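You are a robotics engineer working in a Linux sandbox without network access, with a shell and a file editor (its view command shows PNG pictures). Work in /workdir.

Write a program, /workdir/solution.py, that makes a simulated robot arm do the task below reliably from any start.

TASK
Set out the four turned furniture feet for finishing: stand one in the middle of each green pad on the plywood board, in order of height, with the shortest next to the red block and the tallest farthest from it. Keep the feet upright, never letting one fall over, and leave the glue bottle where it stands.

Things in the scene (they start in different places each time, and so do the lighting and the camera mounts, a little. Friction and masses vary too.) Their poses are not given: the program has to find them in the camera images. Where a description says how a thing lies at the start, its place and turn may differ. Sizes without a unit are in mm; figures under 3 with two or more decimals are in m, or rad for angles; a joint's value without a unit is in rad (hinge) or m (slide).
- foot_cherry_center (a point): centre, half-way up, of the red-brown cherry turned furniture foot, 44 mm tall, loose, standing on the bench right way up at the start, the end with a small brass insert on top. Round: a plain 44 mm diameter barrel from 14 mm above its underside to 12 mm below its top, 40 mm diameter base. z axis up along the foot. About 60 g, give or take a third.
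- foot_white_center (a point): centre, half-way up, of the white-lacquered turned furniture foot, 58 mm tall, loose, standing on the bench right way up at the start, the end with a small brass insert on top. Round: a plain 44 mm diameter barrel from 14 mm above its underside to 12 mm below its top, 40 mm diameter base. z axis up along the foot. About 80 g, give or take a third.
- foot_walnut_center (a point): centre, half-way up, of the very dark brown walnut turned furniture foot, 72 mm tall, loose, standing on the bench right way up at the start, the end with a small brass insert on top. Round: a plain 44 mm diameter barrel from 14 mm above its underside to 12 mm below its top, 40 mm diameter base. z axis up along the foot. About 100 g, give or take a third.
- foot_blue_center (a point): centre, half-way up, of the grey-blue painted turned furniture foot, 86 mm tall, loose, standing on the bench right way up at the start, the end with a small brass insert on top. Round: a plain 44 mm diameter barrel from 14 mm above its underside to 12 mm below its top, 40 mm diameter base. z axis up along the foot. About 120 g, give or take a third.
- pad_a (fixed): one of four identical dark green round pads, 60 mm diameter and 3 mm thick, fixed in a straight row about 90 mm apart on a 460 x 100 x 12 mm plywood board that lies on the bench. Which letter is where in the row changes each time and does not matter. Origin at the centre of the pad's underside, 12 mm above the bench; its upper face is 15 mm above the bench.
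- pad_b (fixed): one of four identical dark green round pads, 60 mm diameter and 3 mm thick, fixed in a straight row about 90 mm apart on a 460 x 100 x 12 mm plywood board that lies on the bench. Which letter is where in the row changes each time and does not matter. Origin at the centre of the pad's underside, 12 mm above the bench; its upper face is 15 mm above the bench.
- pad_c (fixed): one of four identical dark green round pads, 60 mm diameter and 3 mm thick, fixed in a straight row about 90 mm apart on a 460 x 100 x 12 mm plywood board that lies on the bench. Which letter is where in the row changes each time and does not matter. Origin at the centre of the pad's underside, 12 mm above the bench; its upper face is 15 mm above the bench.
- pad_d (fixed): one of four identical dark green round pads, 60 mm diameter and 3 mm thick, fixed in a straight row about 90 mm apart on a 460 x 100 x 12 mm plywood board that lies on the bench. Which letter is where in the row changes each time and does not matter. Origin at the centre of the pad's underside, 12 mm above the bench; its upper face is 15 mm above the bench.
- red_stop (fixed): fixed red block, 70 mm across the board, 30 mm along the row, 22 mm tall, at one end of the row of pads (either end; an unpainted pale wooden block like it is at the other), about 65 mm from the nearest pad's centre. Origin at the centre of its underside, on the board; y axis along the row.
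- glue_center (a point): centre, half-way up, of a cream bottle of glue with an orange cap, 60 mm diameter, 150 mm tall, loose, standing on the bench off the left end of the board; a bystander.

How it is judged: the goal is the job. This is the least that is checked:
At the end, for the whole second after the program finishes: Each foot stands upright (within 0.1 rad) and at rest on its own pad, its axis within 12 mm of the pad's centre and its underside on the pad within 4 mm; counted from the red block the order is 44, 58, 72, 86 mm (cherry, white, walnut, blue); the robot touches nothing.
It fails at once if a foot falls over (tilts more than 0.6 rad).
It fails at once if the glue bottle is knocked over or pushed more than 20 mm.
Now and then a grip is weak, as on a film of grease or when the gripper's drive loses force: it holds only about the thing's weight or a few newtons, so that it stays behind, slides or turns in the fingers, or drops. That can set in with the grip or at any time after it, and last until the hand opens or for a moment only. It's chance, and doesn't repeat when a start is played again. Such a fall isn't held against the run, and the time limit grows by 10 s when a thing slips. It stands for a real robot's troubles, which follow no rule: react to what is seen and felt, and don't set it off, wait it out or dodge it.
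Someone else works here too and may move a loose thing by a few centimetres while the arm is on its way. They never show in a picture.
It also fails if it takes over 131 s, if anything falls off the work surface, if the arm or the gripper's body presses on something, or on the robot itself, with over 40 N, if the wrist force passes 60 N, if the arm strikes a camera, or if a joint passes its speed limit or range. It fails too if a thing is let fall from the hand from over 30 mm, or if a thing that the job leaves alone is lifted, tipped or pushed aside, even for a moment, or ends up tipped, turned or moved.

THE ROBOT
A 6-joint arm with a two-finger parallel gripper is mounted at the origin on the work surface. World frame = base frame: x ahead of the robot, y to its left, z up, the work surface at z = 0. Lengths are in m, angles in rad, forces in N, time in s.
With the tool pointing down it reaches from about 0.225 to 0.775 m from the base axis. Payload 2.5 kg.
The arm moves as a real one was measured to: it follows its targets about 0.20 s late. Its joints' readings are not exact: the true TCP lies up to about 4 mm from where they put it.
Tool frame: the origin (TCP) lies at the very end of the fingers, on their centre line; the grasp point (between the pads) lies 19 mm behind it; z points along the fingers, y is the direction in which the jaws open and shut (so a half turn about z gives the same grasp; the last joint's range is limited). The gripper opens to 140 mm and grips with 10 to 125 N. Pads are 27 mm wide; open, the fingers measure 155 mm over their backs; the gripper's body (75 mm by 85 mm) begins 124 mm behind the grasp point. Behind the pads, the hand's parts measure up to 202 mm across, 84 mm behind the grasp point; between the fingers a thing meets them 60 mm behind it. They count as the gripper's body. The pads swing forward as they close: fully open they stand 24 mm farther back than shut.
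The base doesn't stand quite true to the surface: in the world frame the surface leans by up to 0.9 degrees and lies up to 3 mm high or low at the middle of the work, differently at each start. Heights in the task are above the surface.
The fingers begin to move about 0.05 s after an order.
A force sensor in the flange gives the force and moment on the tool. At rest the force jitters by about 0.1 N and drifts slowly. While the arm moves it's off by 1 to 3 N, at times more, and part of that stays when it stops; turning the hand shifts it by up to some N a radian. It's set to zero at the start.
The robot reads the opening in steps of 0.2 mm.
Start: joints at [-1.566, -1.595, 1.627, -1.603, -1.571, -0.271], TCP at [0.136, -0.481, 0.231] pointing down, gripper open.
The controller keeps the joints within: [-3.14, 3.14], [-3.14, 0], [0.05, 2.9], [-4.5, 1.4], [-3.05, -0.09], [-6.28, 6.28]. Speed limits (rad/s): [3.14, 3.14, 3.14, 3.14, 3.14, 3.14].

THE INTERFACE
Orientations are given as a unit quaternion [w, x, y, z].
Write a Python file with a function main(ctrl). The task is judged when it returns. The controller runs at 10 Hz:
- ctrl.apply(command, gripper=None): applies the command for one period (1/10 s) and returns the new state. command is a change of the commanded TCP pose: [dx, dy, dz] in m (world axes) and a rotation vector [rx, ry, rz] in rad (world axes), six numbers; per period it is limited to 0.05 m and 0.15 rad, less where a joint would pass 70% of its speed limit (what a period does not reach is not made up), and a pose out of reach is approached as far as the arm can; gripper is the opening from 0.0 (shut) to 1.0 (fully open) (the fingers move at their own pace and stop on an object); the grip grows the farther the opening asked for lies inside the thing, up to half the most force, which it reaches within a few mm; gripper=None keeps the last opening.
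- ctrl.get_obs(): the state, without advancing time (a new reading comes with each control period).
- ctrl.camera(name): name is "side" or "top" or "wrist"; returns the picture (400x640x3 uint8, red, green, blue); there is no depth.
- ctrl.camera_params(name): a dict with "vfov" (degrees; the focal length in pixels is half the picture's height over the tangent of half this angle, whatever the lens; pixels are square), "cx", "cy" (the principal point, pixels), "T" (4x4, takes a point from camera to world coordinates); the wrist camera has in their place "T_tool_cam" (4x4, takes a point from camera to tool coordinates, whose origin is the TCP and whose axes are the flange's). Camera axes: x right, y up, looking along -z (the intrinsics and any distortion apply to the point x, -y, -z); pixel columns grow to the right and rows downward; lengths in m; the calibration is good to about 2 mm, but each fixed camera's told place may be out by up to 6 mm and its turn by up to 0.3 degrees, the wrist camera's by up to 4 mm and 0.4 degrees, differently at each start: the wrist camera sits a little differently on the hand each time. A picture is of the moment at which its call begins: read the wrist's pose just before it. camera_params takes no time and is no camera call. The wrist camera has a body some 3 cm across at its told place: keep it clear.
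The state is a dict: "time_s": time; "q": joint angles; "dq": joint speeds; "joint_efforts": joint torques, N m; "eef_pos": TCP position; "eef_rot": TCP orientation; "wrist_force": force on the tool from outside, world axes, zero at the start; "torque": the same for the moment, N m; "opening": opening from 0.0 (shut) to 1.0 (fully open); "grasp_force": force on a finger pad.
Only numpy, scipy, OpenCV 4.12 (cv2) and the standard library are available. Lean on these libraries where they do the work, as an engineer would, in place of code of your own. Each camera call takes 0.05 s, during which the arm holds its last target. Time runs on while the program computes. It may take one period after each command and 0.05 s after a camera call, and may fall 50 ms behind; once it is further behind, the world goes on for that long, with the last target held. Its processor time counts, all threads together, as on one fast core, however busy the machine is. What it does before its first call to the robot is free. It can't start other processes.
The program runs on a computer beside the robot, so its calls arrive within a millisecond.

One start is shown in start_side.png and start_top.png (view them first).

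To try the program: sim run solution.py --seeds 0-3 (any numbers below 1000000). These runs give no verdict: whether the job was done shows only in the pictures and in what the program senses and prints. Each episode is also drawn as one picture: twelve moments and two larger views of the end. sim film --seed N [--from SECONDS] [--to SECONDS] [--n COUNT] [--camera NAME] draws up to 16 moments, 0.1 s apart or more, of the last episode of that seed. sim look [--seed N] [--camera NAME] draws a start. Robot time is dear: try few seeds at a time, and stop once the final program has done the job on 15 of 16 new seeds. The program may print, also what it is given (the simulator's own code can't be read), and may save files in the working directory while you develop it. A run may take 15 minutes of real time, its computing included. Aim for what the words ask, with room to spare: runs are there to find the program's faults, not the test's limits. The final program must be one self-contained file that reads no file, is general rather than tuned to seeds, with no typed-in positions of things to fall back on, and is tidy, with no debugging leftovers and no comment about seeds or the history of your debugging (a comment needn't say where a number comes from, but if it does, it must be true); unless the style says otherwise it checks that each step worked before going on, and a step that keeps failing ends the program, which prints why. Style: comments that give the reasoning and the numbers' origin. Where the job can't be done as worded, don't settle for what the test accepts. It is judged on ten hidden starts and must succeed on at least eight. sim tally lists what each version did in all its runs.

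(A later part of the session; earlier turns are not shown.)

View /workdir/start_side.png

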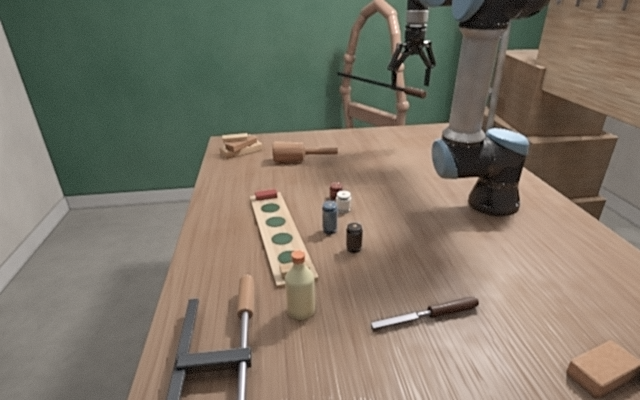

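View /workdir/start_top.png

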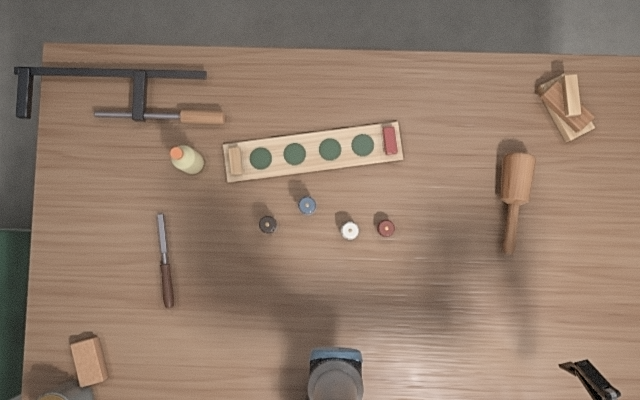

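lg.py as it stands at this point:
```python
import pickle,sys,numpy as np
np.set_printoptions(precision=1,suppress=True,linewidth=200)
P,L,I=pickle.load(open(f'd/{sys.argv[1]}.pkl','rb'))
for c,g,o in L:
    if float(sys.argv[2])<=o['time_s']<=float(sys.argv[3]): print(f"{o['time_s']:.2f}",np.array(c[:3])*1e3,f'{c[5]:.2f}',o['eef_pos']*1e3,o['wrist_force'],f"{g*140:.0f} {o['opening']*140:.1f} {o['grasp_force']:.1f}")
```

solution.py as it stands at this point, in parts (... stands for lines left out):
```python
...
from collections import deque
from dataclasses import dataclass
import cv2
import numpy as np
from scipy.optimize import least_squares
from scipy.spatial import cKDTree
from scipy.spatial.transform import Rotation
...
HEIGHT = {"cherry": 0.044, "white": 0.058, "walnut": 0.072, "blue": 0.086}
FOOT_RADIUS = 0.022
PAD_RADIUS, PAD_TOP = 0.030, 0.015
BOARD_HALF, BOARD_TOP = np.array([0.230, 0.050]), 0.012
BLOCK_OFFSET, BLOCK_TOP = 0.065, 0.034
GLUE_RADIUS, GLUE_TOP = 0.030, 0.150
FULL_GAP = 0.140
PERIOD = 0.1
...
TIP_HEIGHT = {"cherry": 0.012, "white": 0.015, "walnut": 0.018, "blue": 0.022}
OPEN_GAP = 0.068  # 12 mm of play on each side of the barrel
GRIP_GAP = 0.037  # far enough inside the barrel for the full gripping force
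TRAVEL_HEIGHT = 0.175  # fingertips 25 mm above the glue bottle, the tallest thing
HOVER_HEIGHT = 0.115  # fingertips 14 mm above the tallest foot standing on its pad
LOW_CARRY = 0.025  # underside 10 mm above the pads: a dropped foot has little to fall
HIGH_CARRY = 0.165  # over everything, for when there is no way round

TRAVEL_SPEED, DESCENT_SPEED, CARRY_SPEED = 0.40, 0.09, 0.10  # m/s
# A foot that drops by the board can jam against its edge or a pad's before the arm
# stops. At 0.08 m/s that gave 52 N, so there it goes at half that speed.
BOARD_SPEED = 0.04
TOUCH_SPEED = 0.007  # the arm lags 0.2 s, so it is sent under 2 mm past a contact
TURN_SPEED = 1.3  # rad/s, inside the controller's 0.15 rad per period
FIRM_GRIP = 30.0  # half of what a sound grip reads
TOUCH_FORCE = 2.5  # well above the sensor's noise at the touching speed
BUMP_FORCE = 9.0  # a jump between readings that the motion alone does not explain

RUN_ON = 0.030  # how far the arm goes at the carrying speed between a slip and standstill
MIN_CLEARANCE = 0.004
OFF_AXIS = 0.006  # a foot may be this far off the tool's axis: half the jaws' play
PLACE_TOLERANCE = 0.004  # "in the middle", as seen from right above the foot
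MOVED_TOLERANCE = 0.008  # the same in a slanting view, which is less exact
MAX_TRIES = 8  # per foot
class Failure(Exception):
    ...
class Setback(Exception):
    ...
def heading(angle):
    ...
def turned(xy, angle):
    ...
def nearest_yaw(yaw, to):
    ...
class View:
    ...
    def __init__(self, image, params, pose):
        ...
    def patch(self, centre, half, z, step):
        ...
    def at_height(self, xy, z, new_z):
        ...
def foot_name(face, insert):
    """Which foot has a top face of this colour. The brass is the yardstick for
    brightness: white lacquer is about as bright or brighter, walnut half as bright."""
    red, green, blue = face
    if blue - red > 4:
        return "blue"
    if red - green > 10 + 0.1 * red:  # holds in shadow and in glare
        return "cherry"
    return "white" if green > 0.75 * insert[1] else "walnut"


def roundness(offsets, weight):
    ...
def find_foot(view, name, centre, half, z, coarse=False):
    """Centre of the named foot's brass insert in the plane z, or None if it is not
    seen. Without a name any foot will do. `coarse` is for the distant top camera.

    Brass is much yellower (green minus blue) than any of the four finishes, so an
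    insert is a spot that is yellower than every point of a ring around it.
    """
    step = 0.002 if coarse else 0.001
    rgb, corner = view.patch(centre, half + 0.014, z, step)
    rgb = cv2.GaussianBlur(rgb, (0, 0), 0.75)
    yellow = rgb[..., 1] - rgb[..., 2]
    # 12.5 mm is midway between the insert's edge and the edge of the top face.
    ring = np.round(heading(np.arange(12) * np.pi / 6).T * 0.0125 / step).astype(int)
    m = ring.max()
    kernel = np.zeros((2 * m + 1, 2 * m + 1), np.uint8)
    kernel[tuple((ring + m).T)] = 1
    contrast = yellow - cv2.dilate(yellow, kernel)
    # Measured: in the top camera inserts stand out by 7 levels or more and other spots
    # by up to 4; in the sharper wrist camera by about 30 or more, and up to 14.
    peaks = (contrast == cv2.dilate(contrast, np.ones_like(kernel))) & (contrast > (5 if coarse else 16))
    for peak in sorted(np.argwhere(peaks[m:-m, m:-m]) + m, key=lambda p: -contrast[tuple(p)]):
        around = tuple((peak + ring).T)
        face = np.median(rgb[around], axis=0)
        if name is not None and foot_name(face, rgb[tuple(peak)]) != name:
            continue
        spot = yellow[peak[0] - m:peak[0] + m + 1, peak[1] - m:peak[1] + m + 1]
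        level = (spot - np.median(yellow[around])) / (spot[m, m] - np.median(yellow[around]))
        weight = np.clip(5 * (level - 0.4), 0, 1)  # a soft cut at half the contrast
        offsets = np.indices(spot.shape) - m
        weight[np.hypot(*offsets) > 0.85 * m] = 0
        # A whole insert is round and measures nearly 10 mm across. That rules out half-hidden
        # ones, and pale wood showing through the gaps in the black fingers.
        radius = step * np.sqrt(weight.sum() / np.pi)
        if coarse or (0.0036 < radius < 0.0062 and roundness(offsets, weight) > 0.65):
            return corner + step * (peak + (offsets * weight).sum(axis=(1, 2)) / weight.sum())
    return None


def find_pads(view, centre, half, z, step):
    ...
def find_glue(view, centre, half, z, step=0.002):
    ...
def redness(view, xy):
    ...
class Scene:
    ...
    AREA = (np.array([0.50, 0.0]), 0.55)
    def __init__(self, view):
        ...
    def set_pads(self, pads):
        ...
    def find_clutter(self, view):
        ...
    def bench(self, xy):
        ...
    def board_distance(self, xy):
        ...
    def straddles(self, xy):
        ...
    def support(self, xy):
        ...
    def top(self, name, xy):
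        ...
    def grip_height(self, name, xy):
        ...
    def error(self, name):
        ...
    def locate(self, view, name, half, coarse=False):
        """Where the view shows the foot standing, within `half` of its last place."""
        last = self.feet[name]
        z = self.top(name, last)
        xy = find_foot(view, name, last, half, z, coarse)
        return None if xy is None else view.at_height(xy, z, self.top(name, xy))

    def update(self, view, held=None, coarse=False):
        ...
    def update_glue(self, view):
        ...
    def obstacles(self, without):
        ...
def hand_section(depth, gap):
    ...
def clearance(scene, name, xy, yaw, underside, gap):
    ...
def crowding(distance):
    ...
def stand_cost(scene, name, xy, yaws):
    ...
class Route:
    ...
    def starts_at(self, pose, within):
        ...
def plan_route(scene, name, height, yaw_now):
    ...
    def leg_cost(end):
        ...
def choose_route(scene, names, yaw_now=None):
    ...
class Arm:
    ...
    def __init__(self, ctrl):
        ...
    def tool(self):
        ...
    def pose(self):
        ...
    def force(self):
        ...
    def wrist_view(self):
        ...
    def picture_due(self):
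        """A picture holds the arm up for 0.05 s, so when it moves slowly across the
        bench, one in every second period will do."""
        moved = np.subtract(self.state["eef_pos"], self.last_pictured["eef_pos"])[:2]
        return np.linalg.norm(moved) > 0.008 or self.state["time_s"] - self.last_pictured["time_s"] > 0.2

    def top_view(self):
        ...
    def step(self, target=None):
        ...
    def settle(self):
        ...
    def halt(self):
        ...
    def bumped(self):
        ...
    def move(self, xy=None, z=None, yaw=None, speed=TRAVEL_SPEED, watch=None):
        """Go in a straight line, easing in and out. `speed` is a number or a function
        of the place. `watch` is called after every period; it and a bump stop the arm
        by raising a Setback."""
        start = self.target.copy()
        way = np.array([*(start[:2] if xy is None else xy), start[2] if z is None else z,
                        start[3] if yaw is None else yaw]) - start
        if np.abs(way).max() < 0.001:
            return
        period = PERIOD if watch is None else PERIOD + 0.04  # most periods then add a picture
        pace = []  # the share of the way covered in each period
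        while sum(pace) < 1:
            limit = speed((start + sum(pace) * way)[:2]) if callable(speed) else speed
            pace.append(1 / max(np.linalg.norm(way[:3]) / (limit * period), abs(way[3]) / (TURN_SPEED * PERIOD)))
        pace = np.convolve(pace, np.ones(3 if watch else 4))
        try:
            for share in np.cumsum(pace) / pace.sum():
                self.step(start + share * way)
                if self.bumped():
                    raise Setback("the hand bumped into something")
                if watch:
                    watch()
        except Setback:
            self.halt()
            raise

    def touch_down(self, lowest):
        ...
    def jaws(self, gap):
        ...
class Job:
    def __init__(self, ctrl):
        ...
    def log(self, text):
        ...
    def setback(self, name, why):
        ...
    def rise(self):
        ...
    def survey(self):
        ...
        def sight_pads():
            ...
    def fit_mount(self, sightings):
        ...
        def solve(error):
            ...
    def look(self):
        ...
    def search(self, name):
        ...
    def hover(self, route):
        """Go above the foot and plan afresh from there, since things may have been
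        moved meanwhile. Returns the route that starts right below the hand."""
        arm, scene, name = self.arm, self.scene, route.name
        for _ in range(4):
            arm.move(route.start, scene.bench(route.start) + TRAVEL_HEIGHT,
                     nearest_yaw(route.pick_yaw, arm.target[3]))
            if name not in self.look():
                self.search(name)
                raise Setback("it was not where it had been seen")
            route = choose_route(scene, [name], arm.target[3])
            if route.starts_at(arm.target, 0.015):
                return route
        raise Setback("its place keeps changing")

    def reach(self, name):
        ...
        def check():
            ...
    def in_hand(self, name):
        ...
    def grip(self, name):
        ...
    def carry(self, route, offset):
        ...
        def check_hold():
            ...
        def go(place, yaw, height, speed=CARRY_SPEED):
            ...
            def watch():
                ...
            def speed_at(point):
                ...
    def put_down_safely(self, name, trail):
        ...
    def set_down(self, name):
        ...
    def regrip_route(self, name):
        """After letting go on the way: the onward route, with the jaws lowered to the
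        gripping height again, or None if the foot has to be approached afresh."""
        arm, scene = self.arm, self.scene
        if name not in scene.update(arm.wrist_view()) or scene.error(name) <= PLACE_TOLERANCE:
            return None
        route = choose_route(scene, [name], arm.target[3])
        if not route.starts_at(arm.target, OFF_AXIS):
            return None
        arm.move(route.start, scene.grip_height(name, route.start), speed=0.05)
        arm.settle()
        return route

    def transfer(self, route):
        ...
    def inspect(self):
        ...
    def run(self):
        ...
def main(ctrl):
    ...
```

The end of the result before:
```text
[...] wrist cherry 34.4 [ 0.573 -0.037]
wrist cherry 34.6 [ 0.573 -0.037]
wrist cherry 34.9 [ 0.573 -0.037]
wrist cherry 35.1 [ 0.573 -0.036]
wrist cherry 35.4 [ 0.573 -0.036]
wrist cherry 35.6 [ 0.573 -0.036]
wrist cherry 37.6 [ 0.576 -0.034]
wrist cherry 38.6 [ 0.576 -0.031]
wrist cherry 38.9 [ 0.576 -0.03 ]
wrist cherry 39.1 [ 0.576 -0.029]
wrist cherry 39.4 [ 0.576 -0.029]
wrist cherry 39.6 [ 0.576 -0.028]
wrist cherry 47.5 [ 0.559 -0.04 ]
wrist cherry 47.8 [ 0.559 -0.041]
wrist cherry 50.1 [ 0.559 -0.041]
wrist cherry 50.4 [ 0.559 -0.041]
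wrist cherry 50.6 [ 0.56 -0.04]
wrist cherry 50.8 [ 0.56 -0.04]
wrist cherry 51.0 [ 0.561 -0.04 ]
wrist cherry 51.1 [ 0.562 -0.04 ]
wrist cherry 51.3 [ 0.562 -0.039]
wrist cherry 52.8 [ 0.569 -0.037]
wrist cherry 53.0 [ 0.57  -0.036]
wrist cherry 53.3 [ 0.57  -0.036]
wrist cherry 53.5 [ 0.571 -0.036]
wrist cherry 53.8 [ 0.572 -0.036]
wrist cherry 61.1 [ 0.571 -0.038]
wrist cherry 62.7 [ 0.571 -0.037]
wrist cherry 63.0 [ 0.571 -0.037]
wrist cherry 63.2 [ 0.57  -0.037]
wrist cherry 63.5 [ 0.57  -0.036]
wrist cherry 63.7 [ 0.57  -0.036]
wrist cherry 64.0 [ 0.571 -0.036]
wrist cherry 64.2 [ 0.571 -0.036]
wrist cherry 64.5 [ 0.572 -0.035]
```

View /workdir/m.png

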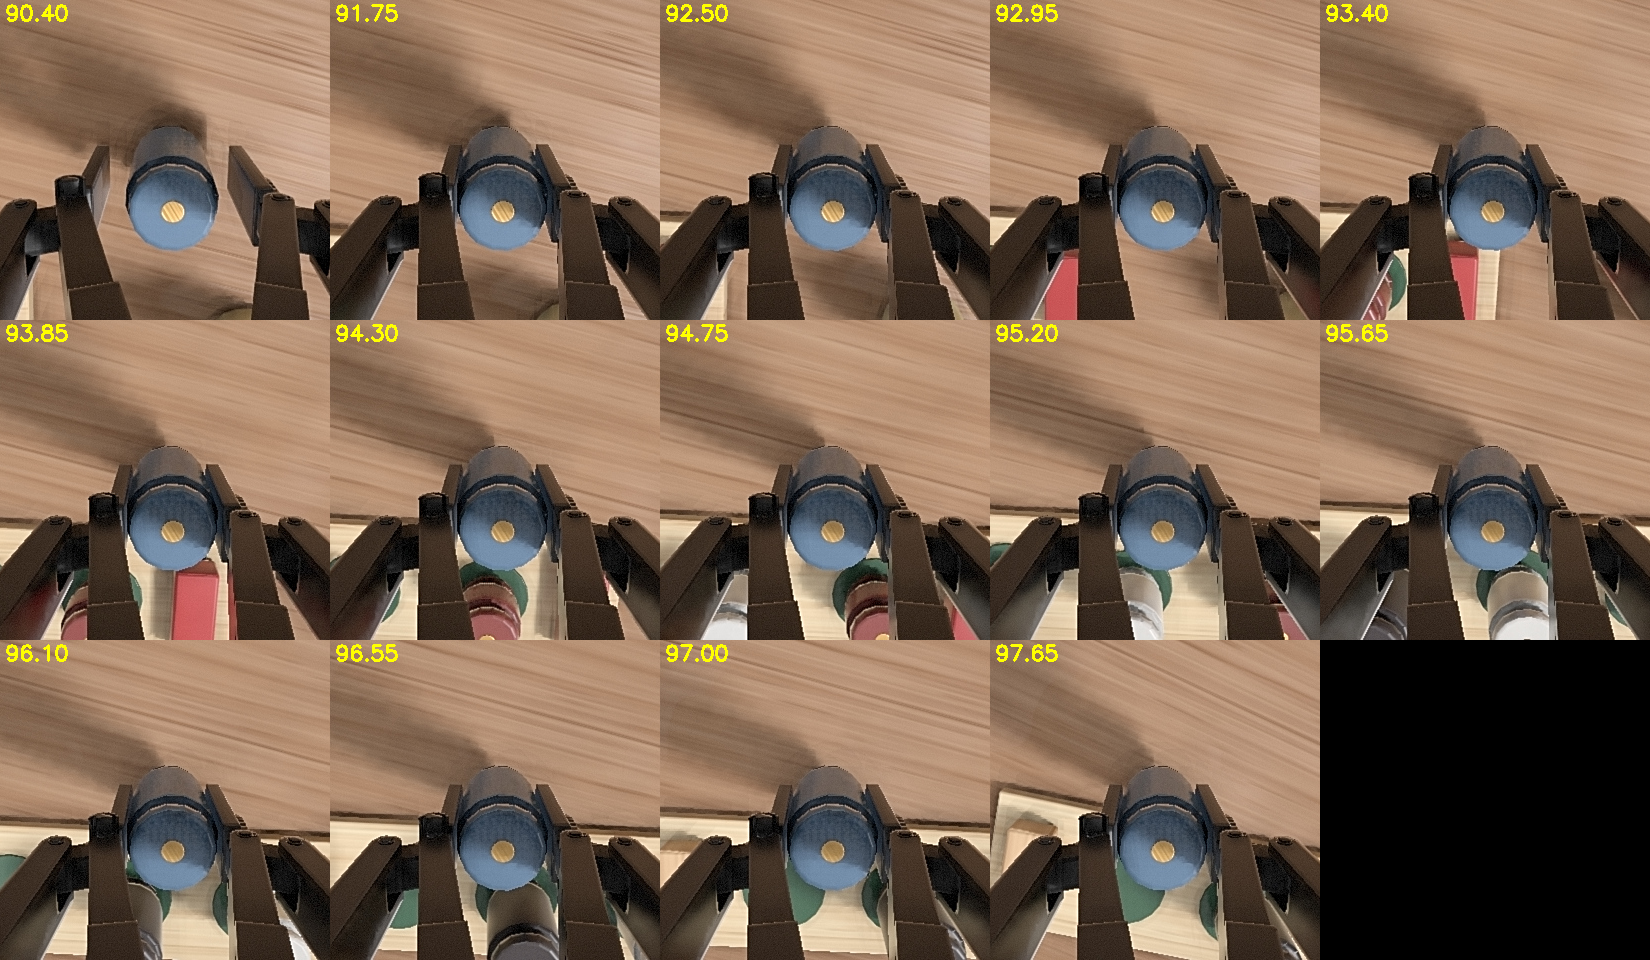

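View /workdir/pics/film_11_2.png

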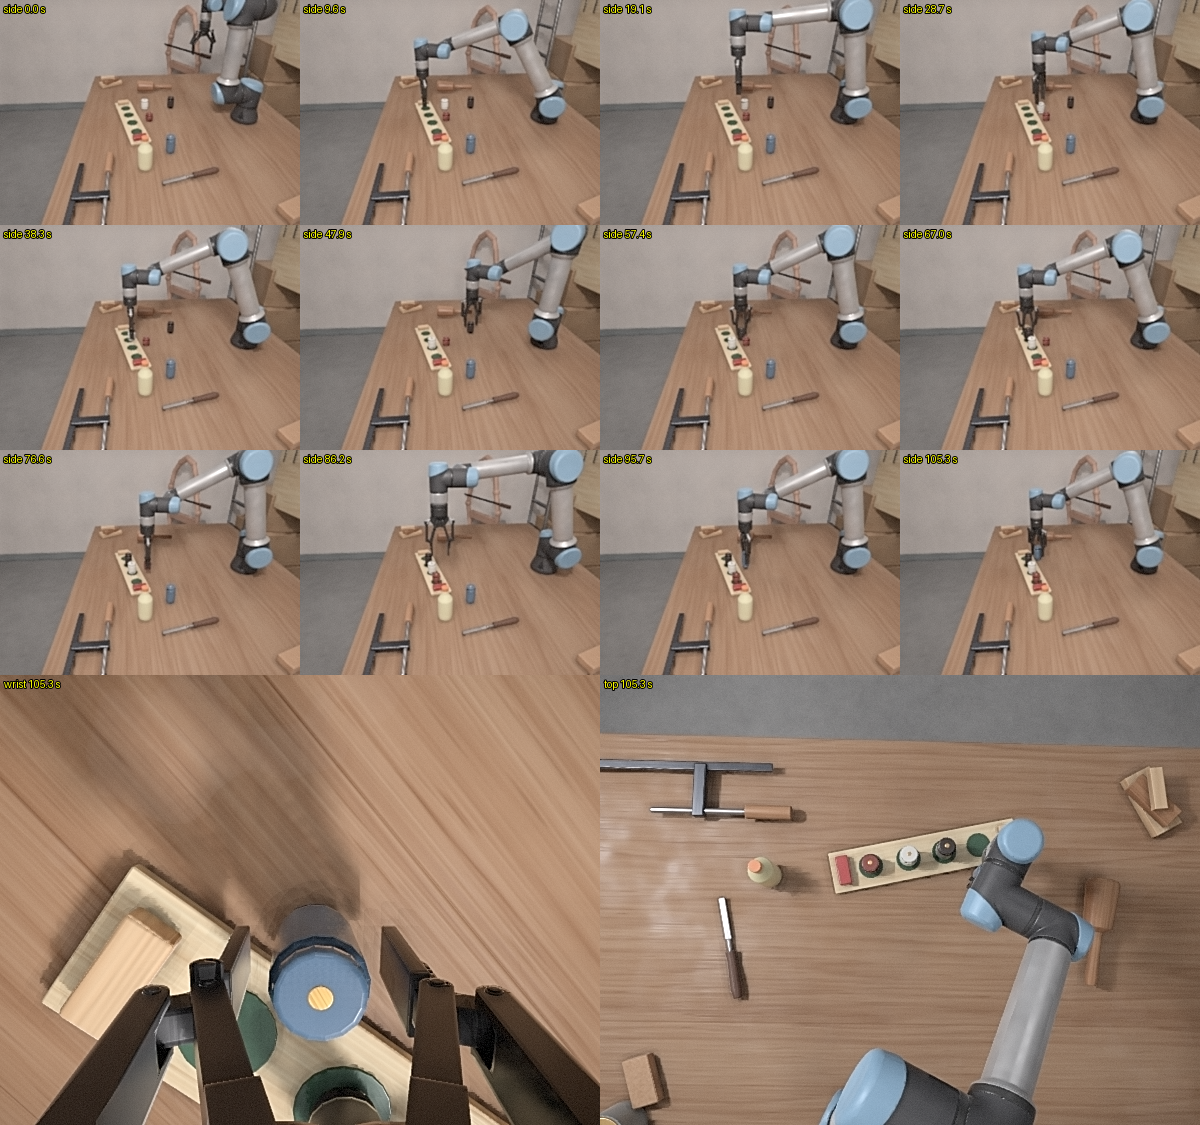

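```bash
cd /workdir; cat > t7.py <<'E'
import re,pickle,sys
src=open('solution.py').read()
src=src.replace("        # A whole insert","        D.append((round(contrast[tuple(peak)]),face.astype(int),rgb[tuple(peak)].astype(int)))\n        # A whole insert")
D=[];exec(src)
np.set_printoptions(precision=3,suppress=True,linewidth=200)
P,L,I=pickle.load(open(f'd/{sys.argv[1]}.pkl','rb'))
for n,o,j in I:
    if n!='wrist' or not float(sys.argv[2])<o['time_s']<float(sys.argv[3]): continue
    im=cv2.imdecode(j,1)[...,::-1].copy()
    T=np.eye(4);T[:3,:3]=Rotation.from_quat(o['eef_rot'],scalar_first=True).as_matrix();T[:3,3]=o['eef_pos']
    v=View(im,P[n],T@P[n]['T_tool_cam'])
    for name in HEIGHT:
        D.clear(); r=find_foot(v,name,o['eef_pos'][:2],0.2,HEIGHT[name]+0.017)
        if r is not None: print(round(o['time_s'],2),name,r,o['eef_pos'],D[-1])
E
python3 t7.py 48412 93 105; python3 t7.py 48412 65 87 | grep walnut | tail -5
```

```text
93.1 blue [0.51  0.197] [0.503 0.194 0.051] (73, array([ 99, 119, 141]), array([213, 173, 110]))
93.25 blue [0.514 0.184] [0.507 0.181 0.051] (74, array([ 97, 117, 139]), array([212, 173, 111]))
93.4 blue [0.518 0.171] [0.511 0.168 0.051] (72, array([ 96, 115, 137]), array([211, 171, 110]))
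93.55 blue [0.522 0.158] [0.515 0.155 0.051] (71, array([ 94, 114, 136]), array([210, 171, 110]))
93.7 blue [0.525 0.145] [0.518 0.142 0.05 ] (70, array([ 93, 112, 134]), array([206, 167, 107]))
93.85 blue [0.529 0.132] [0.522 0.129 0.05 ] (72, array([ 93, 113, 133]), array([204, 166, 106]))
94.0 blue [0.533 0.119] [0.526 0.116 0.05 ] (69, array([ 94, 114, 136]), array([205, 166, 107]))
94.15 blue [0.537 0.106] [0.53  0.103 0.05 ] (70, array([ 94, 113, 135]), array([201, 163, 104]))
94.3 blue [0.541 0.093] [0.534 0.09  0.05 ] (70, array([ 92, 112, 133]), array([201, 163, 104]))
94.45 blue [0.545 0.08 ] [0.538 0.077 0.05 ] (69, array([ 93, 112, 133]), array([200, 162, 103]))
94.6 blue [0.549 0.067] [0.542 0.064 0.05 ] (71, array([ 92, 111, 132]), array([201, 163, 104]))
94.75 blue [0.553 0.054] [0.546 0.051 0.05 ] (71, array([ 90, 109, 130]), array([202, 164, 105]))
94.9 blue [0.557 0.041] [0.55  0.038 0.05 ] (71, array([ 90, 109, 130]), array([200, 163, 104]))
95.05 blue [0.56  0.028] [0.554 0.025 0.05 ] (69, array([ 91, 109, 131]), array([200, 162, 105]))
95.2 blue [0.564 0.015] [0.558 0.012 0.049] (68, array([ 89, 108, 129]), array([195, 158, 101]))
95.35 blue [0.568 0.002] [ 0.562 -0.     0.049] (69, array([ 90, 109, 130]), array([198, 160, 104]))
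95.5 blue [ 0.572 -0.011] [ 0.566 -0.013  0.049] (67, array([ 91, 109, 130]), array([197, 160, 104]))
95.65 blue [ 0.576 -0.024] [ 0.57  -0.026  0.049] (68, array([ 90, 108, 129]), array([196, 159, 103]))
95.8 blue [ 0.58  -0.037] [ 0.574 -0.039  0.049] (67, array([ 90, 109, 130]), array([195, 159, 104]))
95.95 blue [ 0.584 -0.05 ] [ 0.578 -0.052  0.049] (67, array([ 89, 108, 130]), array([194, 158, 103]))
96.1 blue [ 0.588 -0.063] [ 0.582 -0.065  0.049] (67, array([ 88, 106, 127]), array([191, 157, 102]))
96.25 blue [ 0.592 -0.076] [ 0.586 -0.078  0.049] (66, array([ 88, 106, 126]), array([189, 154, 101]))
96.4 blue [ 0.596 -0.088] [ 0.59  -0.091  0.049] (67, array([ 88, 106, 127]), array([188, 154, 100]))
96.55 blue [ 0.599 -0.101] [ 0.593 -0.104  0.048] (67, array([ 81,  98, 117]), array([177, 142,  90]))
96.7 blue [ 0.603 -0.114] [ 0.597 -0.117  0.048] (67, array([ 82,  99, 118]), array([178, 143,  90]))
96.85 blue [ 0.607 -0.127] [ 0.601 -0.13   0.048] (67, array([ 82,  98, 117]), array([180, 145,  92]))
97.0 blue [ 0.611 -0.14 ] [ 0.605 -0.143  0.048] (65, array([ 83, 100, 119]), array([179, 144,  91]))
97.15 blue [ 0.614 -0.15 ] [ 0.608 -0.153  0.048] (66, array([ 82,  98, 118]), array([179, 144,  90]))
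97.4 blue [ 0.616 -0.158] [ 0.611 -0.16   0.048] (67, array([ 86, 104, 124]), array([183, 148,  92]))
97.65 blue [ 0.616 -0.158] [ 0.611 -0.161  0.048] (74, array([106, 129, 154]), array([212, 172, 111]))
97.9 blue [ 0.615 -0.157] [ 0.611 -0.161  0.048] (80, array([110, 132, 156]), array([231, 189, 123]))
103.55 blue [ 0.607 -0.166] [ 0.611 -0.161  0.024] (95, array([119, 141, 166]), array([248, 207, 136]))
76.6 walnut [ 0.665 -0.069] [ 0.564 -0.     0.039] (55, array([75, 69, 70]), array([180, 144,  90]))
76.75 walnut [ 0.665 -0.069] [0.562 0.012 0.039] (54, array([73, 67, 68]), array([177, 142,  88]))
76.9 walnut [ 0.665 -0.069] [0.56  0.023 0.04 ] (53, array([72, 66, 67]), array([174, 139,  86]))
77.05 walnut [ 0.665 -0.069] [0.558 0.035 0.04 ] (52, array([70, 64, 65]), array([169, 134,  82]))
77.2 walnut [ 0.665 -0.069] [0.556 0.046 0.04 ] (47, array([68, 62, 63]), array([161, 129,  80]))
```

```bash
cd /workdir; cat > replay.py <<'E'
import pickle,sys
exec(open('solution.py').read())
np.set_printoptions(precision=3,suppress=True,linewidth=200)
P,L,I=pickle.load(open(f'd/{sys.argv[1]}.pkl','rb'))
sc=None
for n,o,j in I:
    im=cv2.imdecode(j,1)[...,::-1].copy()
    T=np.eye(4);T[:3,:3]=Rotation.from_quat(o['eef_rot'],scalar_first=True).as_matrix();T[:3,3]=o['eef_pos']
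    v=View(im,P[n],P[n]['T'] if n=='top' else T@P[n]['T_tool_cam'])
    if sc is None: sc=Scene(v)
print(sc.pads,sc.glue)
for k in HEIGHT: sc.feet[k]=sc.pads[k]
sc.feet['blue']=np.array([.611,-.161])
print(sc.obstacles('blue'),sc.board_distance(sc.feet['blue']))
yaws=np.arange(12)*np.pi/12
print(clearance(sc,'blue',sc.feet['blue'],yaws,.025,.044)); print(stand_cost(sc,'blue',sc.feet['blue'],yaws),stand_cost(sc,'blue',sc.pads['blue'],yaws))
print(choose_route(sc,['blue']))
for n,o,j in I:
    if o['time_s']>85:
        im=cv2.imdecode(j,1)[...,::-1].copy()
        T=np.eye(4);T[:3,:3]=Rotation.from_quat(o['eef_rot'],scalar_first=True).as_matrix();T[:3,3]=o['eef_pos']
        v=View(im,P[n],P[n]['T'] if n=='top' else T@P[n]['T_tool_cam'])
        for name in ('cherry','white','walnut'):
            for z in (.017,):
                xy=find_foot(v,name,sc.pads[name],.1,HEIGHT[name]+z,n=='top')
                if xy is not None: print(n,o['time_s'],name,xy)
print(np.arctan2(T[1,0],T[0,0]))
E
python3 replay.py 48412
```

```text
{'cherry': array([0.635, 0.11 ]), 'white': array([0.655, 0.019]), 'walnut': array([ 0.673, -0.068]), 'blue': array([ 0.691, -0.151])} [0.609 0.355]
[(array([0.635, 0.11 ]), 0.022, 0.059), (array([0.655, 0.019]), 0.022, 0.07300000000000001), (array([ 0.673, -0.068]), 0.022, 0.087), (array([0.609, 0.355]), 0.03, 0.15), (array([0.598, 0.168]), 0.019, 0.034), (array([0.622, 0.173]), 0.019, 0.034), (array([0.645, 0.178]), 0.019, 0.034), (array([ 0.681, -0.22 ]), 0.019, 0.034), (array([ 0.704, -0.215]), 0.019, 0.034), (array([ 0.728, -0.21 ]), 0.019, 0.034)] 0.030118351946021596
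[0.05 0.05 0.05 0.05 0.05 0.05 0.05 0.05 0.05 0.05 0.05 0.05]
[0.    0.    0.    0.    0.    0.    0.    0.    0.035 0.2   0.103 0.19 ] [  inf   inf   inf 1.943 1.647 0.507 0.005 0.005 0.064 0.954 1.932   inf]
Route(name='blue', start=array([ 0.611, -0.161]), pick_yaw=np.float64(1.832595714594046), via=array([ 0.666, -0.146]), place_yaw=np.float64(1.832595714594046), height=0.025, cost=np.float64(0.22645997154306244))
top 85.6 walnut [ 0.673 -0.067]
wrist 85.65 cherry [0.628 0.112]
wrist 85.65 white [0.648 0.021]
top 87.9 cherry [0.635 0.11 ]
top 87.9 white [0.654 0.019]
top 87.9 walnut [ 0.673 -0.067]
wrist 87.95 cherry [0.632 0.112]
wrist 87.95 white [0.651 0.022]
wrist 88.7 cherry [0.632 0.112]
wrist 88.95 cherry [0.632 0.111]
wrist 89.2 cherry [0.632 0.112]
wrist 89.45 cherry [0.632 0.111]
-2.2847520009851148
```

```bash
cd /workdir; cat > t8.py <<'E'
import re,pickle,sys
src=open('solution.py').read()
src=src.replace("        if coarse or (0.0036","        D.append((round(contrast[tuple(peak)]),face.astype(int),rgb[tuple(peak)].astype(int),round(radius*1e3,1),round(roundness(offsets,weight),2),corner+step*peak))\n        if False and (0.0036").replace("else 16","else 10")
D=[];exec(src)
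np.set_printoptions(precision=3,suppress=True,linewidth=200,legacy='1.25')
P,L,I=pickle.load(open(f'd/{sys.argv[1]}.pkl','rb'))
for n,o,j in I:
    if n!='wrist' or not float(sys.argv[2])<o['time_s']<float(sys.argv[3]): continue
    im=cv2.imdecode(j,1)[...,::-1].copy()
    T=np.eye(4);T[:3,:3]=Rotation.from_quat(o['eef_rot'],scalar_first=True).as_matrix();T[:3,3]=o['eef_pos']
    v=View(im,P[n],T@P[n]['T_tool_cam'])
    for name in ('cherry','white','walnut'):
        D.clear(); r=find_foot(v,name,o['eef_pos'][:2],0.2,HEIGHT[name]+0.017)
        for d in D: print(round(o['time_s'],2),name,*d)
    if abs(o['time_s']-97.9)<.01: cv2.imwrite('m.png',cv2.resize(im[...,::-1],None,fx=2,fy=2))
E
python3 t8.py 48412 93 105
```

View /workdir/m.png

```text
93.25 walnut 13 [82 78 72] [231 208 177] 4.4 0.17 [0.535 0.168]
93.4 walnut 16 [82 69 65] [213 191 162] 3.5 0.27 [0.539 0.155]
93.4 walnut 14 [55 43 31] [226 203 169] 4.9 0.33 [0.559 0.135]
93.55 cherry 24 [158  91  86] [202 163 113] 5.9 0.08 [0.638 0.111]
93.55 cherry 16 [160  92  89] [205 165 114] 6.1 0.07 [0.669 0.118]
93.55 cherry 15 [160  92  89] [205 165 114] 6.1 0.08 [0.698 0.124]
93.55 walnut 12 [81 80 76] [203 181 153] 4.5 0.13 [0.543 0.142]
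93.7 cherry 16 [159  91  87] [205 163 107] 6.7 0.14 [0.637 0.111]
93.7 cherry 12 [161  93  90] [205 164 107] 6.9 0.13 [0.667 0.118]
93.7 walnut 11 [106 103  85] [207 184 153] 5.7 0.11 [0.551 0.132]
93.85 cherry 16 [102  68  69] [213 192 160] 5.7 0.26 [0.556 0.166]
93.85 cherry 14 [104  64  56] [182 144 119] 4.2 0.04 [0.636 0.108]
93.85 cherry 14 [103  64  56] [185 146 120] 4.6 0.03 [0.68  0.118]
93.85 cherry 14 [104  64  56] [180 143 117] 4.6 0.03 [0.653 0.112]
93.85 cherry 13 [103  64  56] [181 145 119] 4.7 0.03 [0.714 0.126]
94.0 walnut 12 [82 68 60] [215 196 169] 3.8 0.16 [0.542 0.144]
94.0 walnut 10 [53 39 28] [182 148 122] 5.4 0.09 [0.558 0.186]
94.15 walnut 20 [66 64 59] [230 206 173] 4.2 0.2 [0.558 0.09 ]
94.15 walnut 11 [56 41 31] [181 148 123] 4.5 0.13 [0.559 0.17 ]
94.3 walnut 21 [65 62 58] [224 201 167] 4.6 0.22 [0.562 0.077]
94.3 walnut 12 [55 41 30] [233 204 173] 5.3 0.1 [0.569 0.163]
94.45 cherry 10 [93 59 48] [188 168 145] 4.8 0.03 [0.652 0.094]
94.45 walnut 14 [76 68 54] [166 145 116] 5.8 0.14 [0.57  0.067]
94.45 walnut 11 [88 99 91] [220 194 159] 7.2 0.45 [0.564 0.106]
94.6 walnut 18 [68 67 60] [219 194 160] 4.8 0.26 [0.562 0.093]
94.75 cherry 10 [163  99  95] [228 186 120] 6.3 0.3 [0.634 0.111]
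94.75 walnut 18 [68 55 48] [215 193 160] 3.5 0.27 [0.565 0.08 ]
94.9 walnut 16 [71 59 61] [226 203 171] 3.8 0.23 [0.567 0.066]
94.9 walnut 15 [56 42 30] [219 199 170] 4.1 0.09 [0.58  0.106]
95.05 walnut 14 [76 85 78] [212 194 166] 4.4 0.13 [0.581 0.011]
95.2 cherry 21 [112  75  61] [224 193 148] 4.7 0.03 [0.679 0.131]
95.2 cherry 21 [113  75  61] [223 192 147] 4.7 0.03 [0.662 0.125]
95.2 cherry 20 [114  76  61] [226 194 149] 4.7 0.03 [0.693 0.136]
95.2 cherry 20 [113  76  61] [226 195 149] 4.8 0.03 [0.71  0.142]
95.2 cherry 20 [115  77  62] [228 196 151] 4.8 0.03 [0.724 0.147]
95.2 cherry 20 [115  76  61] [227 197 151] 4.8 0.03 [0.741 0.153]
95.2 walnut 29 [86 81 76] [222 188 147] 3.7 0.07 [0.613 0.098]
95.2 walnut 15 [68 67 64] [223 204 176] 3.5 0.22 [ 0.584 -0.002]
95.35 cherry 15 [101  79  71] [253 212 142] 5.8 0.26 [0.634 0.112]
95.35 walnut 23 [84 75 68] [253 212 142] 5.9 0.15 [0.618 0.095]
95.35 walnut 12 [67 62 57] [200 181 156] 5.0 0.51 [ 0.588 -0.014]
95.5 white 11 [221 204 180] [229 205 169] 6.2 0.09 [0.649 0.043]
95.5 walnut 13 [111 100  90] [200 188 164] 4.8 0.03 [0.672 0.003]
95.5 walnut 13 [111 101  91] [199 187 164] 4.7 0.03 [ 0.657 -0.001]
95.5 walnut 13 [110  99  89] [202 189 166] 4.8 0.03 [0.691 0.008]
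95.5 walnut 12 [109  98  88] [204 191 168] 4.9 0.03 [0.725 0.017]
95.5 walnut 12 [109  98  88] [205 192 169] 4.9 0.03 [0.74  0.021]
95.5 walnut 12 [109  98  88] [203 191 167] 4.9 0.03 [0.71  0.013]
95.5 walnut 12 [109  97  87] [206 194 170] 4.9 0.03 [0.755 0.025]
95.5 walnut 11 [92 90 79] [229 209 178] 5.4 0.23 [ 0.627 -0.01 ]
95.5 walnut 11 [144 142 127] [236 216 182] 6.2 0.11 [0.615 0.03 ]
95.5 walnut 11 [68 63 50] [141 125 101] 5.7 0.14 [ 0.599 -0.023]
95.65 walnut 12 [70 67 65] [210 194 167] 3.5 0.14 [0.586 0.002]
95.8 walnut 11 [55 44 32] [189 172 145] 4.9 0.16 [0.603 0.029]
95.95 walnut 13 [54 40 31] [238 216 182] 5.3 0.08 [0.611 0.019]
96.1 walnut 14 [54 41 30] [173 153 126] 3.1 0.22 [0.612 0.003]
96.1 walnut 13 [56 47 37] [210 191 165] 4.6 0.07 [0.636 0.031]
96.25 walnut 24 [53 42 31] [233 198 141] 6.1 0.08 [0.65  0.015]
96.25 walnut 11 [69 58 46] [233 194 135] 6.1 0.08 [0.678 0.024]
96.25 walnut 10 [73 62 49] [233 193 134] 6.1 0.08 [0.692 0.029]
96.55 cherry 11 [70 41 34] [214 193 165] 5.3 0.07 [0.641 0.079]
96.85 walnut 12 [57 43 32] [213 191 160] 5.2 0.14 [ 0.631 -0.061]
97.15 white 16 [218 217 214] [253 235 171] 5.9 0.18 [0.652 0.024]
97.9 walnut 16 [64 49 44] [198 180 151] 4.9 0.52 [ 0.618 -0.126]
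```

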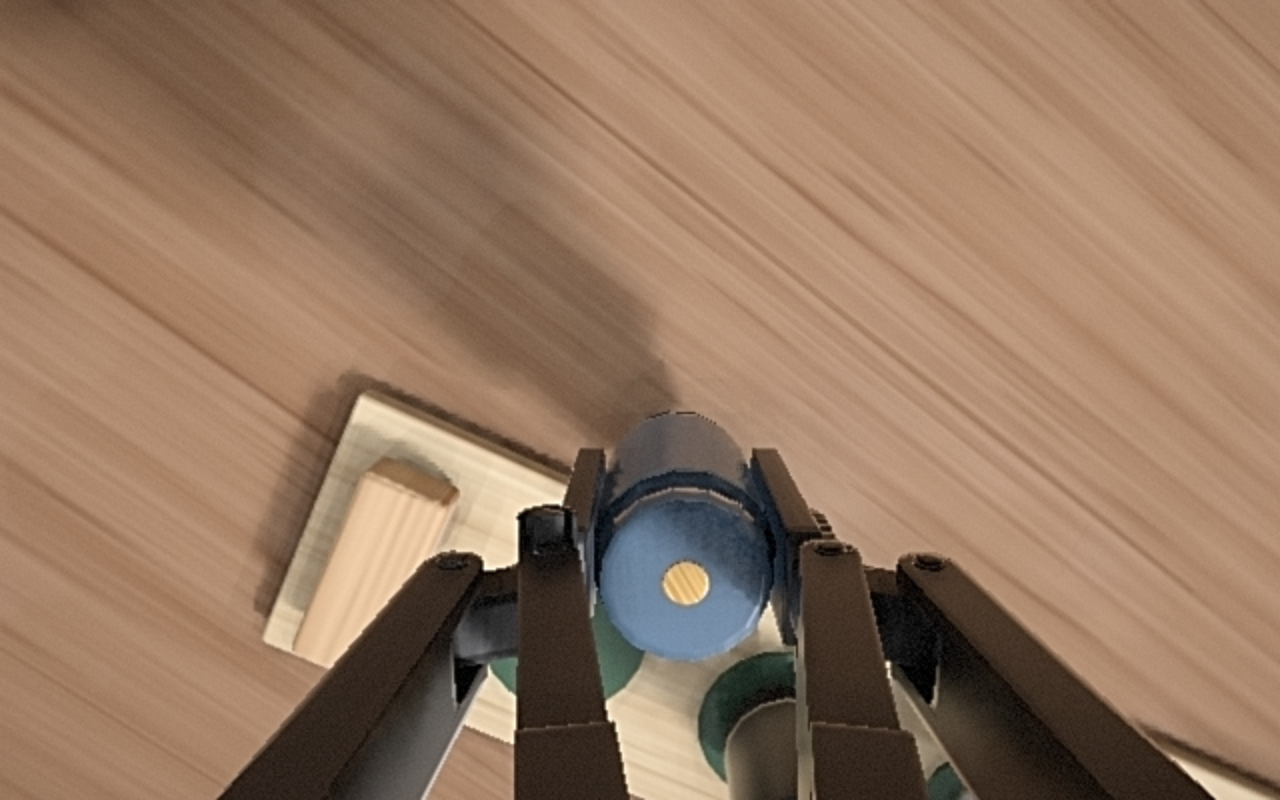

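```bash
cd /workdir; cat > t9.py <<'E'
import re,pickle,sys
src=open('solution.py').read()
src=re.sub(r"        if coarse or \(.*\n","        D.append((contrast[tuple(peak)],1-rgb[tuple(peak)][2]/rgb[tuple(peak)][1],radius*1e3,roundness(offsets,weight),face[0]-face[1]-10-.1*face[0],face[2]-face[0],face[1]/rgb[tuple(peak)][1]))\n        if False:\n",src)
src=re.sub(r"else 1[0-9]\)","else 10)",src)
D=[];exec(src)
np.set_printoptions(precision=2,suppress=True,linewidth=200)
for f in sys.argv[1:]:
  P,L,I=pickle.load(open(f'd/{f}.pkl','rb')); S={}
  for n,o,j in I:
    if n!='wrist': continue
    im=cv2.imdecode(j,1)[...,::-1].copy()
    T=np.eye(4);T[:3,:3]=Rotation.from_quat(o['eef_rot'],scalar_first=True).as_matrix();T[:3,3]=o['eef_pos']
    v=View(im,P[n],T@P[n]['T_tool_cam'])
    for name in HEIGHT:
        D.clear(); r=find_foot(v,name,o['eef_pos'][:2],0.13,HEIGHT[name]+0.017)
        for d in D:
            if d[3]>0.45 and 3.3<d[2]<6.5: S.setdefault(name if d[0]>24 and d[3]>.7 else 'false',[]).append(d)
  for k,v in S.items(): print(f,k,len(v),np.min(v,0),np.max(v,0))
E
python3 t9.py s5 25963 22383 48412
```

```text
s5 cherry 92 [ 28.95   0.32   4.39   0.83   8.29 -73.19   0.29] [ 78.23   0.45   5.12   0.99  42.05 -34.67   0.73]
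s5 blue 51 [ 88.44   0.33   4.34   0.87 -42.81  36.6    0.57] [102.27   0.37   5.12   1.   -39.98  44.72   0.72]
s5 false 3 [ 10.38   0.16   4.45   0.6  -13.2  -31.18   0.17] [ 37.77   0.21   5.7    0.68   4.7  -11.44   0.4 ]
s5 white 161 [ 44.4    0.36   4.     0.84 -28.83  -8.05   1.  ] [ 70.01   0.41   4.73   0.98 -25.22  -5.43   1.66]
s5 walnut 79 [ 51.49   0.34   4.34   0.86 -14.87  -8.3    0.39] [ 81.11   0.38   5.07   0.99 -11.87  -5.27   0.47]
25963 blue 67 [ 42.02   0.31   4.46   0.94 -44.68  38.41   0.7 ] [ 87.35   0.34   5.27   0.99 -38.13  48.51   0.82]
25963 false 7 [ 11.52   0.17   3.71   0.48 -27.83 -28.78   0.32] [39.32  0.33  6.3   0.63 -7.46 -3.26  1.46]
25963 white 122 [ 29.31   0.28   4.08   0.79 -28.02  -9.39   1.2 ] [ 54.62   0.36   5.01   0.99 -19.28  -4.36   1.63]
25963 walnut 83 [ 48.99   0.31   4.5    0.92 -16.54 -11.11   0.43] [70.03  0.35  5.37  0.98 -9.36 -3.88  0.6 ]
25963 cherry 143 [ 39.13   0.3    4.41   0.88  15.81 -60.16   0.51] [ 70.83   0.37   5.15   1.    31.81 -40.     0.66]
22383 blue 41 [ 68.53   0.36   4.41   0.94 -44.85  42.73   0.69] [ 79.39   0.37   5.29   1.   -39.2   49.69   0.79]
22383 false 5 [ 10.12   0.15   3.94   0.46 -11.74 -26.35   0.17] [40.92  0.39  6.42  0.61  1.87 -6.68  0.55]
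22383 cherry 36 [ 52.66   0.35   4.47   0.92  31.23 -62.95   0.5 ] [ 61.19   0.37   5.1    0.95  34.15 -58.42   0.56]
22383 walnut 65 [ 34.22   0.36   4.43   0.91 -14.3   -6.16   0.4 ] [ 55.76   0.42   5.47   0.98 -11.56  -0.81   0.69]
22383 white 45 [ 42.99   0.35   4.03   0.88 -27.17  -7.04   1.43] [ 48.44   0.4    4.82   0.97 -24.95  -5.5    1.61]
48412 cherry 83 [ 36.58   0.31   4.26   0.74   7.22 -67.31   0.37] [ 79.81   0.41   5.07   1.    39.01 -31.03   0.62]
48412 white 95 [ 33.55   0.32   4.05   0.88 -30.85  -6.4    0.98] [ 66.46   0.42   4.87   1.   -19.41  -2.52   1.41]
48412 false 17 [ 10.53   0.14   3.73   0.45 -30.85 -60.36   0.24] [65.23  0.37  6.36  0.68 35.17 -3.24  1.33]
48412 walnut 69 [ 40.59   0.33   3.75   0.88 -16.73 -23.34   0.34] [74.73  0.39  5.21  1.   -0.25 -2.81  0.49]
48412 blue 49 [ 65.42   0.34   4.47   0.93 -48.45  35.65   0.64] [ 94.98   0.37   5.33   1.   -34.49  54.14   0.76]
```

```bash
cd /workdir; python3 - <<'E'
s=open('solution.py').read()
def rep(a,b):
    global s
    assert s.count(a)==1,a
    s=s.replace(a,b)
rep("red - green > 10 + 0.1 * red","red - green > 13 + 0.1 * red")
rep('''        # A whole insert is round and measures nearly 10 mm across. That rules out half-hidden
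        # ones, and pale wood showing through the gaps in the black fingers.
        radius = step * np.sqrt(weight.sum() / np.pi)
        if coarse or (0.0036 < radius < 0.0062 and roundness(offsets, weight) > 0.65):
''','''        # Whole inserts measure 8 to 11 mm across, are round, and have at least 28% less
        # blue than green. That rules out half-hidden ones, and pale wood (21% at most)
        # showing through the gaps in the black fingers.
        radius = step * np.sqrt(weight.sum() / np.pi)
        if coarse or (0.0036 < radius < 0.0062 and roundness(offsets, weight) > 0.72
                      and insert[2] < 0.77 * insert[1]):
''')
rep('''        face = np.median(rgb[around], axis=0)
        if name is not None and foot_name(face, rgb[tuple(peak)]) != name:''','''        face, insert = np.median(rgb[around], axis=0), rgb[tuple(peak)]
        if name is not None and foot_name(face, insert) != name:''')
rep('''        xy = find_foot(view, name, last, half, z, coarse)
''','''        # An insert right at the known place needs no colour test, which shadows can upset.
        xy = find_foot(view, None, last, 0.007, z, coarse)
        if xy is None:
            xy = find_foot(view, name, last, half, z, coarse)
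''')
rep('''        route = choose_route(scene, [name], arm.target[3])
        if not route.starts_at(arm.target, OFF_AXIS):''','''        route = plan_route(scene, name, LOW_CARRY, arm.target[3])
        if np.isinf(route.cost) or not route.starts_at(arm.target, OFF_AXIS):''')
rep('''        """A picture holds the arm up for 0.05 s, so when it moves slowly across the
        bench, one in every second period will do."""''','''        """A picture holds the arm up for 0.05 s, so unless it is moving across the
        bench, one in every second period will do."""''')
rep("np.linalg.norm(moved) > 0.008","np.linalg.norm(moved) > 0.002")
rep('''# A foot that drops by the board can jam against its edge or a pad's before the arm
# stops. At 0.08 m/s that gave 52 N, so there it goes at half that speed.
BOARD_SPEED = 0.04''','''# A foot that drops by the board can jam against its edge or a pad's before the arm
# stops, with a force that grows with the speed.
BOARD_SPEED = 0.04''')
rep("period = PERIOD if watch is None else PERIOD + 0.04  # most periods then add a picture","period = PERIOD if watch is None else PERIOD + 0.05  # a watcher takes pictures")
rep("TRAVEL_SPEED, DESCENT_SPEED, CARRY_SPEED = 0.40, 0.09, 0.10","TRAVEL_SPEED, DESCENT_SPEED, CARRY_SPEED = 0.40, 0.085, 0.10")
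rep("BOARD_SPEED = 0.04","BOARD_SPEED = 0.036")
open('solution.py','w').write(s)
E
cat solution.py rec.txt > dev.py; rm d/53738.pkl; time sim run dev.py --seeds 23,30,34,39
```

```text
seed 23: ran (90.5 s, 0.8 s of it while the program computed)
  peaks (forces smoothed over 0.04 s; joint_speed as a share of its limit): {'wrist_N': 11.82, 'joint_speed': 0.45}; upsets: ['foot_cherry was moved 27 mm at 1.2 s']
  printed:
      16.8 s  surveyed: 14 sightings agree to 0.1 mm, bench at +6.0 mm
      29.0 s  white: touched +1.6 mm from the expected height
      31.3 s  white: placed
      46.0 s  blue: touched +1.3 mm from the expected height
      48.3 s  blue: placed
      61.4 s  cherry: touched +2.0 mm from the expected height
      63.6 s  cherry: placed
      84.4 s  walnut: touched +1.5 mm from the expected height
      86.6 s  walnut: placed
      88.4 s  done; distances from the pads' middles: cherry 0.9 mm, white 0.8 mm, walnut 0.9 mm, blue 1.1 mm
    rec 27624
seed 30: ran (84.0 s, 0.4 s of it while the program computed)
  peaks (forces smoothed over 0.04 s; joint_speed as a share of its limit): {'wrist_N': 17.33, 'joint_speed': 0.52}
  printed:
      17.4 s  surveyed: 14 sightings agree to 0.2 mm, bench at +4.0 mm
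      29.8 s  walnut: touched +1.9 mm from the expected height
      32.0 s  walnut: placed
      44.0 s  blue: touched +2.1 mm from the expected height
      46.2 s  blue: placed
      52.0 s  white: no firm, centred grip (gap 44 mm, 6 N)
      60.8 s  white: touched +4.4 mm from the expected height
      63.0 s  white: placed
      78.0 s  cherry: touched +1.9 mm from the expected height
      80.3 s  cherry: placed
      82.3 s  done; distances from the pads' middles: cherry 1.8 mm, white 1.2 mm, walnut 0.3 mm, blue 0.9 mm
    rec 67988
seed 34: ran (96.52 s, 0.62 s of it while the program computed)
  peaks (forces smoothed over 0.04 s; joint_speed as a share of its limit): {'wrist_N': 10.68, 'joint_speed': 0.46}
  printed:
      18.6 s  surveyed: 13 sightings agree to 0.2 mm, bench at -0.2 mm
      31.7 s  white: touched +0.4 mm from the expected height
      33.9 s  white: placed
      49.0 s  cherry: touched +0.6 mm from the expected height
      51.3 s  cherry: placed
      68.5 s  walnut: touched +0.1 mm from the expected height
      70.8 s  walnut: placed
      76.9 s  blue: no firm, centred grip (gap 43 mm, 24 N)
      90.2 s  blue: touched -0.2 mm from the expected height
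      92.4 s  blue: placed
      94.6 s  done; distances from the pads' middles: cherry 1.5 mm, white 0.9 mm, walnut 0.3 mm, blue 1.2 mm
    rec 19852
seed 39: ran (92.37 s, 0.57 s of it while the program computed)
  peaks (forces smoothed over 0.04 s; joint_speed as a share of its limit): {'wrist_N': 14.32, 'joint_speed': 0.54}
  printed:
      17.2 s  surveyed: 14 sightings agree to 0.1 mm, bench at +4.7 mm
      29.0 s  white: touched +2.0 mm from the expected height
      31.2 s  white: placed
      43.0 s  walnut: touched +1.8 mm from the expected height
      45.3 s  walnut: placed
      59.3 s  blue: touched +1.9 mm from the expected height
      61.5 s  blue: placed
      69.5 s  cherry: touched +19.2 mm from the expected height
      70.2 s  cherry: the grip weakened or it slipped
      86.0 s  cherry: touched +1.0 mm from the expected height
      88.3 s  cherry: placed
      90.5 s  done; distances from the pads' middles: cherry 1.0 mm, white 0.4 mm, walnut 1.1 mm, blue 0.1 mm
    rec 00626
seed 23 drawn, picture: /workdir/pics/film_15_23.png
seed 30 drawn, picture: /workdir/pics/film_15_30.png
seed 34 drawn, picture: /workdir/pics/film_15_34.png
seed 39 drawn, picture: /workdir/pics/film_15_39.png
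4 run

real	4m55.821s
user	0m0.043s
sys	0m0.027s
```

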